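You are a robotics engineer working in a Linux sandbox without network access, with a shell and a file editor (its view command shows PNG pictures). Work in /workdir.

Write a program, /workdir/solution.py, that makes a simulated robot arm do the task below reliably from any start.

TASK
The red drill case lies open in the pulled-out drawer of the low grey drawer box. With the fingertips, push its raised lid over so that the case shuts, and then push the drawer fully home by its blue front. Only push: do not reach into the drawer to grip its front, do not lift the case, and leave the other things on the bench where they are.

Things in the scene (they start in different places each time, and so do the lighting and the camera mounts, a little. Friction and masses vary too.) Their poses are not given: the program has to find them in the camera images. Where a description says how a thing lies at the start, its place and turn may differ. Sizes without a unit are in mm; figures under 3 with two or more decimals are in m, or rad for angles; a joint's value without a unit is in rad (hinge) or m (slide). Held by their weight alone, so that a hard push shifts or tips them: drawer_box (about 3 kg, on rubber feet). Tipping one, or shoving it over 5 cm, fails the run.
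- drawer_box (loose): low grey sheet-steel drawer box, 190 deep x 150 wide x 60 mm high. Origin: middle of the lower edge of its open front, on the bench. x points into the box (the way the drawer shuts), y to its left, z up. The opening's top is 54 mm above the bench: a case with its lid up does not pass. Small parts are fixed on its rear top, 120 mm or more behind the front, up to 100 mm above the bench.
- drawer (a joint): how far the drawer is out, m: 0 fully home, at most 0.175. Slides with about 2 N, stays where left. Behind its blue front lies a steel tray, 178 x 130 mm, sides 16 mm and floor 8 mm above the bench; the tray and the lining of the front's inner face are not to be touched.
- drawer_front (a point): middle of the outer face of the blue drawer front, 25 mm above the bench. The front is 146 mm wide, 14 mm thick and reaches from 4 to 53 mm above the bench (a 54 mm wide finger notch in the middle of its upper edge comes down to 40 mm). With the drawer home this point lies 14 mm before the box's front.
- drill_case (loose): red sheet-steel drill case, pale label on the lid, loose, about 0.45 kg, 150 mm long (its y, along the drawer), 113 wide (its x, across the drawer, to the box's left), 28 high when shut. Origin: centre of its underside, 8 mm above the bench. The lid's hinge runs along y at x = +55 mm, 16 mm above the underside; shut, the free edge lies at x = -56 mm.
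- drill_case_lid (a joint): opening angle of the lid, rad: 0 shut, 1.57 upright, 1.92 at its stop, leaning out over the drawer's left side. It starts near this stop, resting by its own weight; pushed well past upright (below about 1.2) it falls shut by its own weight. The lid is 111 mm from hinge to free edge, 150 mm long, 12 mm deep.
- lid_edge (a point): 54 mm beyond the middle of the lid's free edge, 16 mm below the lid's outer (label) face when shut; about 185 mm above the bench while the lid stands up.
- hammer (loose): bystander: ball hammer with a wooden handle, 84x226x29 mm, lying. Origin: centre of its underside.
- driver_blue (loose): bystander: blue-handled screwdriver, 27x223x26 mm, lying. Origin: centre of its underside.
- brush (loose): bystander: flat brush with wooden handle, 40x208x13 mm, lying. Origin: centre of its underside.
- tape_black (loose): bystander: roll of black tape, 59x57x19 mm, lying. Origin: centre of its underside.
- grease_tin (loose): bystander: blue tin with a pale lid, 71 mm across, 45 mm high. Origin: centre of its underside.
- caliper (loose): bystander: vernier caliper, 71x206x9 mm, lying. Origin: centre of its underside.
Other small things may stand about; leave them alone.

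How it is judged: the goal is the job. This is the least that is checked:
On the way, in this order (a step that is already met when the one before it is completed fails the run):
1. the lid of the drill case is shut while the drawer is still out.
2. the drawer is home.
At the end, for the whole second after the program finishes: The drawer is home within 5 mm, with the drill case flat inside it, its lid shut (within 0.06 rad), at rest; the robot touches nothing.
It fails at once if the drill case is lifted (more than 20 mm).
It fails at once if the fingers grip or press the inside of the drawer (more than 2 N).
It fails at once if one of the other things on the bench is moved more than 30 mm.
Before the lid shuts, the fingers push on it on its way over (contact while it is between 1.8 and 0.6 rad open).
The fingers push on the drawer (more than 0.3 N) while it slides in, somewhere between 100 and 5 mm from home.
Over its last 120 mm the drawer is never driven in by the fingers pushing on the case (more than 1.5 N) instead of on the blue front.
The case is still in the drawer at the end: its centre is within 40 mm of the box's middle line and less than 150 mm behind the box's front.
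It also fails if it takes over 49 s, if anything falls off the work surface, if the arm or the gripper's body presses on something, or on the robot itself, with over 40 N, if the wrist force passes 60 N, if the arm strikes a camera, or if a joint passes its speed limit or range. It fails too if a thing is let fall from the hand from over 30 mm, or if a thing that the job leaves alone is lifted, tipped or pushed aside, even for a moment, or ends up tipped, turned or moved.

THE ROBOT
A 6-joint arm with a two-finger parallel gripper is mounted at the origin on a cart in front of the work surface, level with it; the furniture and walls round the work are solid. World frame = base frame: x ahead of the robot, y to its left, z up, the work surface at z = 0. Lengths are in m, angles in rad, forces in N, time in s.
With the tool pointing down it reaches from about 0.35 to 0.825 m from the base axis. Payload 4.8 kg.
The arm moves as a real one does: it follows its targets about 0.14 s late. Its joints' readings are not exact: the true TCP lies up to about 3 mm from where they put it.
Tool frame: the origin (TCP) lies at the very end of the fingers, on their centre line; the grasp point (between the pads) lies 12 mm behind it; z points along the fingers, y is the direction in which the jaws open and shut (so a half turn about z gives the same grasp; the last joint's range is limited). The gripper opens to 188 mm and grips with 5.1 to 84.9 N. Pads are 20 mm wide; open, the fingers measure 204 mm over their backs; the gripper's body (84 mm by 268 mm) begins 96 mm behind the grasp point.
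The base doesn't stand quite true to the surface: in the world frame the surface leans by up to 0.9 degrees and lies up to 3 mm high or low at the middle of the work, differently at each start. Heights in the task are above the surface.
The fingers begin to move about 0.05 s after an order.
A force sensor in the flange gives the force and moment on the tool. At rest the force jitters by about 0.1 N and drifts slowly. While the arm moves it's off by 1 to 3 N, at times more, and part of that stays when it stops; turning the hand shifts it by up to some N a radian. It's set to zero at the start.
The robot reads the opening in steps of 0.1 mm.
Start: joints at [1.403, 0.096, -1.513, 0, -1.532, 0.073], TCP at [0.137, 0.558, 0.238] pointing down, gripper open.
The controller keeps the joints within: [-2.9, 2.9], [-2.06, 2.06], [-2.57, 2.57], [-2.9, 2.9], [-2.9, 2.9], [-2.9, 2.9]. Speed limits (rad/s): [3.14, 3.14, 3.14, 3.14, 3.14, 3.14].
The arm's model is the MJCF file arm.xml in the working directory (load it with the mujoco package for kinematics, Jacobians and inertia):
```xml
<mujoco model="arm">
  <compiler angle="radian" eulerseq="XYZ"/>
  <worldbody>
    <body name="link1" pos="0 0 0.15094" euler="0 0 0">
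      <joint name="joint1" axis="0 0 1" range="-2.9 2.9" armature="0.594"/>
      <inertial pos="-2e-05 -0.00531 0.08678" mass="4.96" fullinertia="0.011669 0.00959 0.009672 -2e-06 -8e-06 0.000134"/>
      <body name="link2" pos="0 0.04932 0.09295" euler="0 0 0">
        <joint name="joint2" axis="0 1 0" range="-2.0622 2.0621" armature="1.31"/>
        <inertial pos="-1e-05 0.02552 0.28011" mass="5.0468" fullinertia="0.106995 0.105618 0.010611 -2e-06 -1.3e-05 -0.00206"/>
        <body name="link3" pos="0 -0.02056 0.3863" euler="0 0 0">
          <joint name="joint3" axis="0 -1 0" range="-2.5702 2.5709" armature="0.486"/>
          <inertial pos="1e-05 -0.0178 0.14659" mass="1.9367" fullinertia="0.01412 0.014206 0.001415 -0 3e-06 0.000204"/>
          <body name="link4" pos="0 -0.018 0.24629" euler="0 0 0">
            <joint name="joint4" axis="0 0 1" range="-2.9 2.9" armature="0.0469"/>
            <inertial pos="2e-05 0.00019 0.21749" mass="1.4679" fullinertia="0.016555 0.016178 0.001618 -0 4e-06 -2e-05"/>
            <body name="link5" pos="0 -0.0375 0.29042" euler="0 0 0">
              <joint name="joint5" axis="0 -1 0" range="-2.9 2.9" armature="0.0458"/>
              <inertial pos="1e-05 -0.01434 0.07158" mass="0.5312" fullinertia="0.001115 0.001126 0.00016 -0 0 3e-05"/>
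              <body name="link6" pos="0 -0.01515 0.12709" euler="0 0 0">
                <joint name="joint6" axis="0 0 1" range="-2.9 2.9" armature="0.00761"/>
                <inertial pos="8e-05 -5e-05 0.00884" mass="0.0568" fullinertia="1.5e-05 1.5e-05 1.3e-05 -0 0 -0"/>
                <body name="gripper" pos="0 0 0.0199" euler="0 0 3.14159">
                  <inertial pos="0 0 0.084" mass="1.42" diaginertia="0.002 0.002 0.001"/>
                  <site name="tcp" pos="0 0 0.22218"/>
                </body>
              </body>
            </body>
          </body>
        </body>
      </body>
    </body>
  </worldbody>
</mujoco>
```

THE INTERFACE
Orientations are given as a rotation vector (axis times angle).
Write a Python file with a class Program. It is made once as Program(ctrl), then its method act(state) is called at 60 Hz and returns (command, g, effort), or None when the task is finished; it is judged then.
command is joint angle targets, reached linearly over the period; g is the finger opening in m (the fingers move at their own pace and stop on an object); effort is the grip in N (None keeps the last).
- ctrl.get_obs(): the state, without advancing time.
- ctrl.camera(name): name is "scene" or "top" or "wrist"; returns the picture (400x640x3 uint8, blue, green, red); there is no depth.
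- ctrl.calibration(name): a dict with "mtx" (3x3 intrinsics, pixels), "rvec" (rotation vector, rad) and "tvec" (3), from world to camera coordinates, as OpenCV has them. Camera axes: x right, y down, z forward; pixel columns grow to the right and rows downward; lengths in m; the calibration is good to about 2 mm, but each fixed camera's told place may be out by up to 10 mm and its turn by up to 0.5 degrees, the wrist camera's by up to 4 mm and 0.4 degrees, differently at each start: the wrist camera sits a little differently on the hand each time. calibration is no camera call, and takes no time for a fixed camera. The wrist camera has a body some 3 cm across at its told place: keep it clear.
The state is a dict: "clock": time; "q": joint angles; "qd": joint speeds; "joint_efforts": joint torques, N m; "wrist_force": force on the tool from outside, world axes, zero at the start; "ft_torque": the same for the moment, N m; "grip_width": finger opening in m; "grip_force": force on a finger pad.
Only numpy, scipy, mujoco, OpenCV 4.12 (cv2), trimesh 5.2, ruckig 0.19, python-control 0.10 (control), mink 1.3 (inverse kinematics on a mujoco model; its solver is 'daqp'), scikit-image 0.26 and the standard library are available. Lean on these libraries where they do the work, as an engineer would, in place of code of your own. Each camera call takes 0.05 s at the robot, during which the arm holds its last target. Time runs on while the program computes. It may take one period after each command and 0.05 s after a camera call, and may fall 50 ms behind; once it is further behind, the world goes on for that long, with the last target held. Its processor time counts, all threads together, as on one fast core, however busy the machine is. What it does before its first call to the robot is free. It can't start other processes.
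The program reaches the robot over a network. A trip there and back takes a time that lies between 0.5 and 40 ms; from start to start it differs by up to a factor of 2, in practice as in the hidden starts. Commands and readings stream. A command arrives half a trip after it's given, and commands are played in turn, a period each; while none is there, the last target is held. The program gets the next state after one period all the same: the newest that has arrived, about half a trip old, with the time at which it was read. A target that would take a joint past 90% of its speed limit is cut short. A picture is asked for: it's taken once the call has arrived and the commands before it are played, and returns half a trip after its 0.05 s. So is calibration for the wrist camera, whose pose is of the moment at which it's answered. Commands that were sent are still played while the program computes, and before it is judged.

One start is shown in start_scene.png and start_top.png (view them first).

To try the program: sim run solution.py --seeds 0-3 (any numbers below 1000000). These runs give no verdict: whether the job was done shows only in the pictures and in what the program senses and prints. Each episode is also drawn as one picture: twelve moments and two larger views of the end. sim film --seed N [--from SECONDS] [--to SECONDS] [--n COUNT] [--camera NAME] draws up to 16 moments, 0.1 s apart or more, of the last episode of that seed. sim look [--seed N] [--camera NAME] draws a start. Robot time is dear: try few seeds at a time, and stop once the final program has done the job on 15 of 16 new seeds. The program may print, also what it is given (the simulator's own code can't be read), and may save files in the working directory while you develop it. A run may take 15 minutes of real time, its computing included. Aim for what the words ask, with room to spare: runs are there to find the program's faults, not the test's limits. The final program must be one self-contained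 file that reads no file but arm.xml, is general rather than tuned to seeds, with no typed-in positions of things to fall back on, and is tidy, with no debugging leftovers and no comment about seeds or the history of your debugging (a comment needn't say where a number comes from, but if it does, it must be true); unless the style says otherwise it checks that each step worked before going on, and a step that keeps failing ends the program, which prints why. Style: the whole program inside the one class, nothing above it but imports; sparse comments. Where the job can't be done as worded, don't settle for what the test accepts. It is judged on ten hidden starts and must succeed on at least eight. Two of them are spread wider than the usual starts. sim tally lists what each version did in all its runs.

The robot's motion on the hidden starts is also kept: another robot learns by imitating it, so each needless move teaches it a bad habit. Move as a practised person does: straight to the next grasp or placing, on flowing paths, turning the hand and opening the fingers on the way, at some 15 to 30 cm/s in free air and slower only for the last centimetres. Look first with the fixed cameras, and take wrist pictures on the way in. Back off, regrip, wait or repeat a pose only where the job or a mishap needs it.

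View /workdir/start_scene.png

View /workdir/start_top.png

```bash
cd /workdir; ls -la; sim --help; sim run --help; sim look --help; sim film --help; nproc
```

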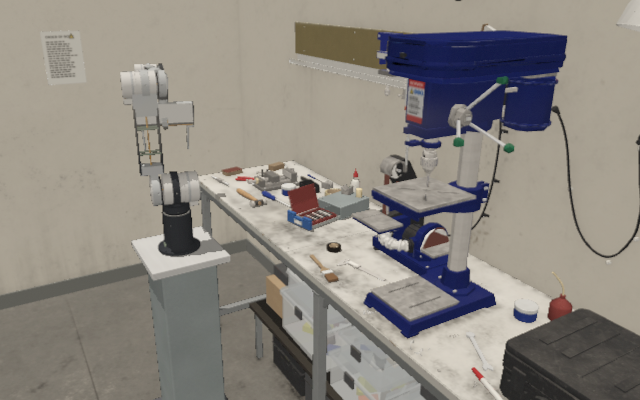

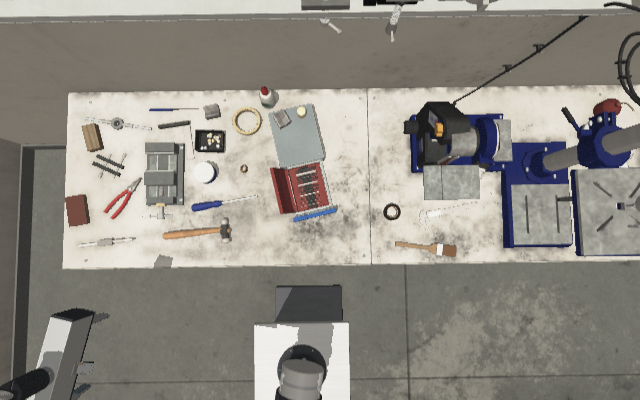

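```text
total 660
drwxr-xr-x  3 agent agent   4096 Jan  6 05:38 .
drwxr-xr-x 23 root  root    4096 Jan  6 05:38 ..
-rw-r--r--  1 agent agent   2080 Jan  1  1970 arm.xml
drwxr-xr-x  2 agent agent   4096 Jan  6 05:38 pics
-rw-r--r--  1 agent agent 297079 Jan  1  1970 start_scene.png
-rw-r--r--  1 agent agent 358495 Jan  1  1970 start_top.png
usage: sim [-h] {run,look,film,tally} ...

positional arguments:
  {run,look,film,tally}

options:
  -h, --help            show this help message and exit
usage: sim run [-h] [--seeds SEEDS] [--film] program

positional arguments:
  program

options:
  -h, --help     show this help message and exit
  --seeds SEEDS
  --film
usage: sim look [-h] [--seed SEED] [--camera CAMERA]

options:
  -h, --help       show this help message and exit
  --seed SEED
  --camera CAMERA
usage: sim film [-h] [--seed SEED] [--from START] [--to STOP] [--n N]
                [--camera CAMERA]

options:
  -h, --help       show this help message and exit
  --seed SEED
  --from START
  --to STOP
  --n N
  --camera CAMERA
4
```

```bash
cd /workdir; mkdir -p dev data; cat > dev/cap.py <<'E'
import numpy as np, pickle, time, os
class Program:
    def __init__(s, ctrl):
        d={}
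        for c in ("scene","top","wrist"):
            d[c]=ctrl.camera(c); d[c+"_cal"]=ctrl.calibration(c)
            print(c,d[c+"_cal"])
        d["obs"]=ctrl.get_obs(); print(d["obs"])
        n=len([f for f in os.listdir("data") if f.startswith("cap")])
        pickle.dump(d,open("data/cap%02d_%d.pkl"%(n,os.getpid()),"wb"))
    def act(s,st): return None
E
sim run dev/cap.py --seeds 0-1; ls data pics; sim look --seed 2 --camera top; sim tally
```

```text
seed 0: ran (1.46 s)
  peaks (forces smoothed over 0.04 s; joint_speed as a share of its limit): {'wrist_N': 1.98, 'joint_speed': 0.01}
  printed:
    scene {'mtx': array([[538.13166627,   0.        , 304.79090708],
           [  0.        , 538.13166627, 196.75329231],
           [  0.        ,   0.        ,   1.        ]]), 'rvec': array([ 1.85490662, -0.52872143,  0.31937376]), 'tvec': array([-0.48461978,  0.21670907,  2.11839112])}
    top {'mtx': array([[418.70723265,   0.        , 320.51624166],
           [  0.        , 418.70723265, 198.85374138],
           [  0.        ,   0.        ,   1.        ]]), 'rvec': array([ 2.19323018, -2.19394804,  0.04482938]), 'tvec': array([-0.04029131,  0.5536662 ,  1.42149632])}
    wrist {'mtx': array([[348.33407522,   0.        , 323.83760737],
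           [  0.        , 348.33407522, 205.48248384],
           [  0.        ,   0.        ,   1.        ]]), 'rvec': array([-2.87030848,  0.34805746,  0.04978655]), 'tvec': array([0.00906971, 0.52387834, 0.58249271])}
    {'clock': 0.1583, 'q': array([ 1.40258968,  0.10117212, -1.51965376,  0.00458837, -1.52805618,
            0.07331446]), 'qd': array([ 0.00019563,  0.01170874, -0.01612203,  0.00476189, -0.00151087,
           -0.0020571 ]), 'joint_efforts': array([-2.12215397e-02, -2.26580203e+01,  1.92954782e+01, -1.21379742e+00,
           -5.42708487e-02,  1.23034896e-03]), 'wrist_force': array([-0.51803506,  0.07188109, -1.19873869]), 'ft_torque': array([-0.00733052,  0.01951042,  0.00273843]), 'grip_force': 0.0, 'grip_width': 0.18812399999999999}
seed 1: ran (1.47 s)
  peaks (forces smoothed over 0.04 s; joint_speed as a share of its limit): {'wrist_N': 0.13, 'joint_speed': 0.0}
  printed:
    scene {'mtx': array([[538.13166627,   0.        , 304.79090708],
           [  0.        , 538.13166627, 196.75329231],
           [  0.        ,   0.        ,   1.        ]]), 'rvec': array([ 1.87675287, -0.51038536,  0.33471261]), 'tvec': array([-0.5040376 ,  0.21129028,  2.09326625])}
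    top {'mtx': array([[418.70723265,   0.        , 320.51624166],
           [  0.        , 418.70723265, 198.85374138],
           [  0.        ,   0.        ,   1.        ]]), 'rvec': array([ 2.19659435, -2.23894148,  0.01813401]), 'tvec': array([-0.0436949 ,  0.51466791,  1.42999848])}
    wrist {'mtx': array([[348.33407522,   0.        , 323.83760737],
           [  0.        , 348.33407522, 205.48248384],
           [  0.        ,   0.        ,   1.        ]]), 'rvec': array([-2.8767142 ,  0.34343275,  0.04870954]), 'tvec': array([0.00946423, 0.52745388, 0.58347947])}
    {'clock': 0.1667, 'q': array([ 1.40655228,  0.10124486, -1.51315753,  0.00452953, -1.52866457,
            0.07359185]), 'qd': array([0.00097931, 0.00101373, 0.00102563, 0.00131919, 0.00144733,
           0.00050186]), 'joint_efforts': array([-3.03151273e-01, -2.24300286e+01,  2.57876018e+01, -1.19797637e+00,
           -2.18149139e-01,  2.21324923e-03]), 'wrist_force': array([-0.06369727,  0.34373687,  0.08387653]), 'ft_torque': array([-0.00035792, -0.00504828, -0.00752906]), 'grip_force': 0.0, 'grip_width': 0.18812399999999999}
2 run
data:
cap00_942.pkl
cap01_941.pkl

pics:
picture: /workdir/pics/look_1.png
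version 1, dev/cap.py: 2 runs, on seeds 0-1; peak wrist force 2 N, highest fall 0 mm, largest shift of a thing to be left alone 0 mm
The program as it stands hasn't run.
```

```bash
cd /workdir; for s in $(seq 2 25); do p=$(sim look --seed $s --camera top | awk '{print $2}'); cp $p data/top_$s.png; done; python -c "
import cv2,numpy as np,pickle,glob
ims=[cv2.imread(f'data/top_{s}.png') for s in range(2,26)]
print(ims[0].shape)
c=[cv2.resize(i[60:290,190:450],None,fx=1.3,fy=1.3,interpolation=cv2.INTER_CUBIC) for i in ims]
cv2.imwrite('pics/m.png',np.vstack([np.hstack(c[i*6:i*6+6]) for i in range(4)]))
d=pickle.load(open(sorted(glob.glob('data/cap*'))[0],'rb'))
a=cv2.resize(d['top'][80:250,230:400],None,fx=5,fy=5,interpolation=cv2.INTER_CUBIC)
b=cv2.resize(d['scene'][160:260,270:390],(1020,850),interpolation=cv2.INTER_CUBIC)
cv2.imwrite('pics/z.png',np.hstack([a,b])); cv2.imwrite('pics/w.png',d['wrist'])
"
```

View /workdir/pics/m.png

View /workdir/pics/z.png

View /workdir/pics/w.png

```text
(400, 640, 3)
```

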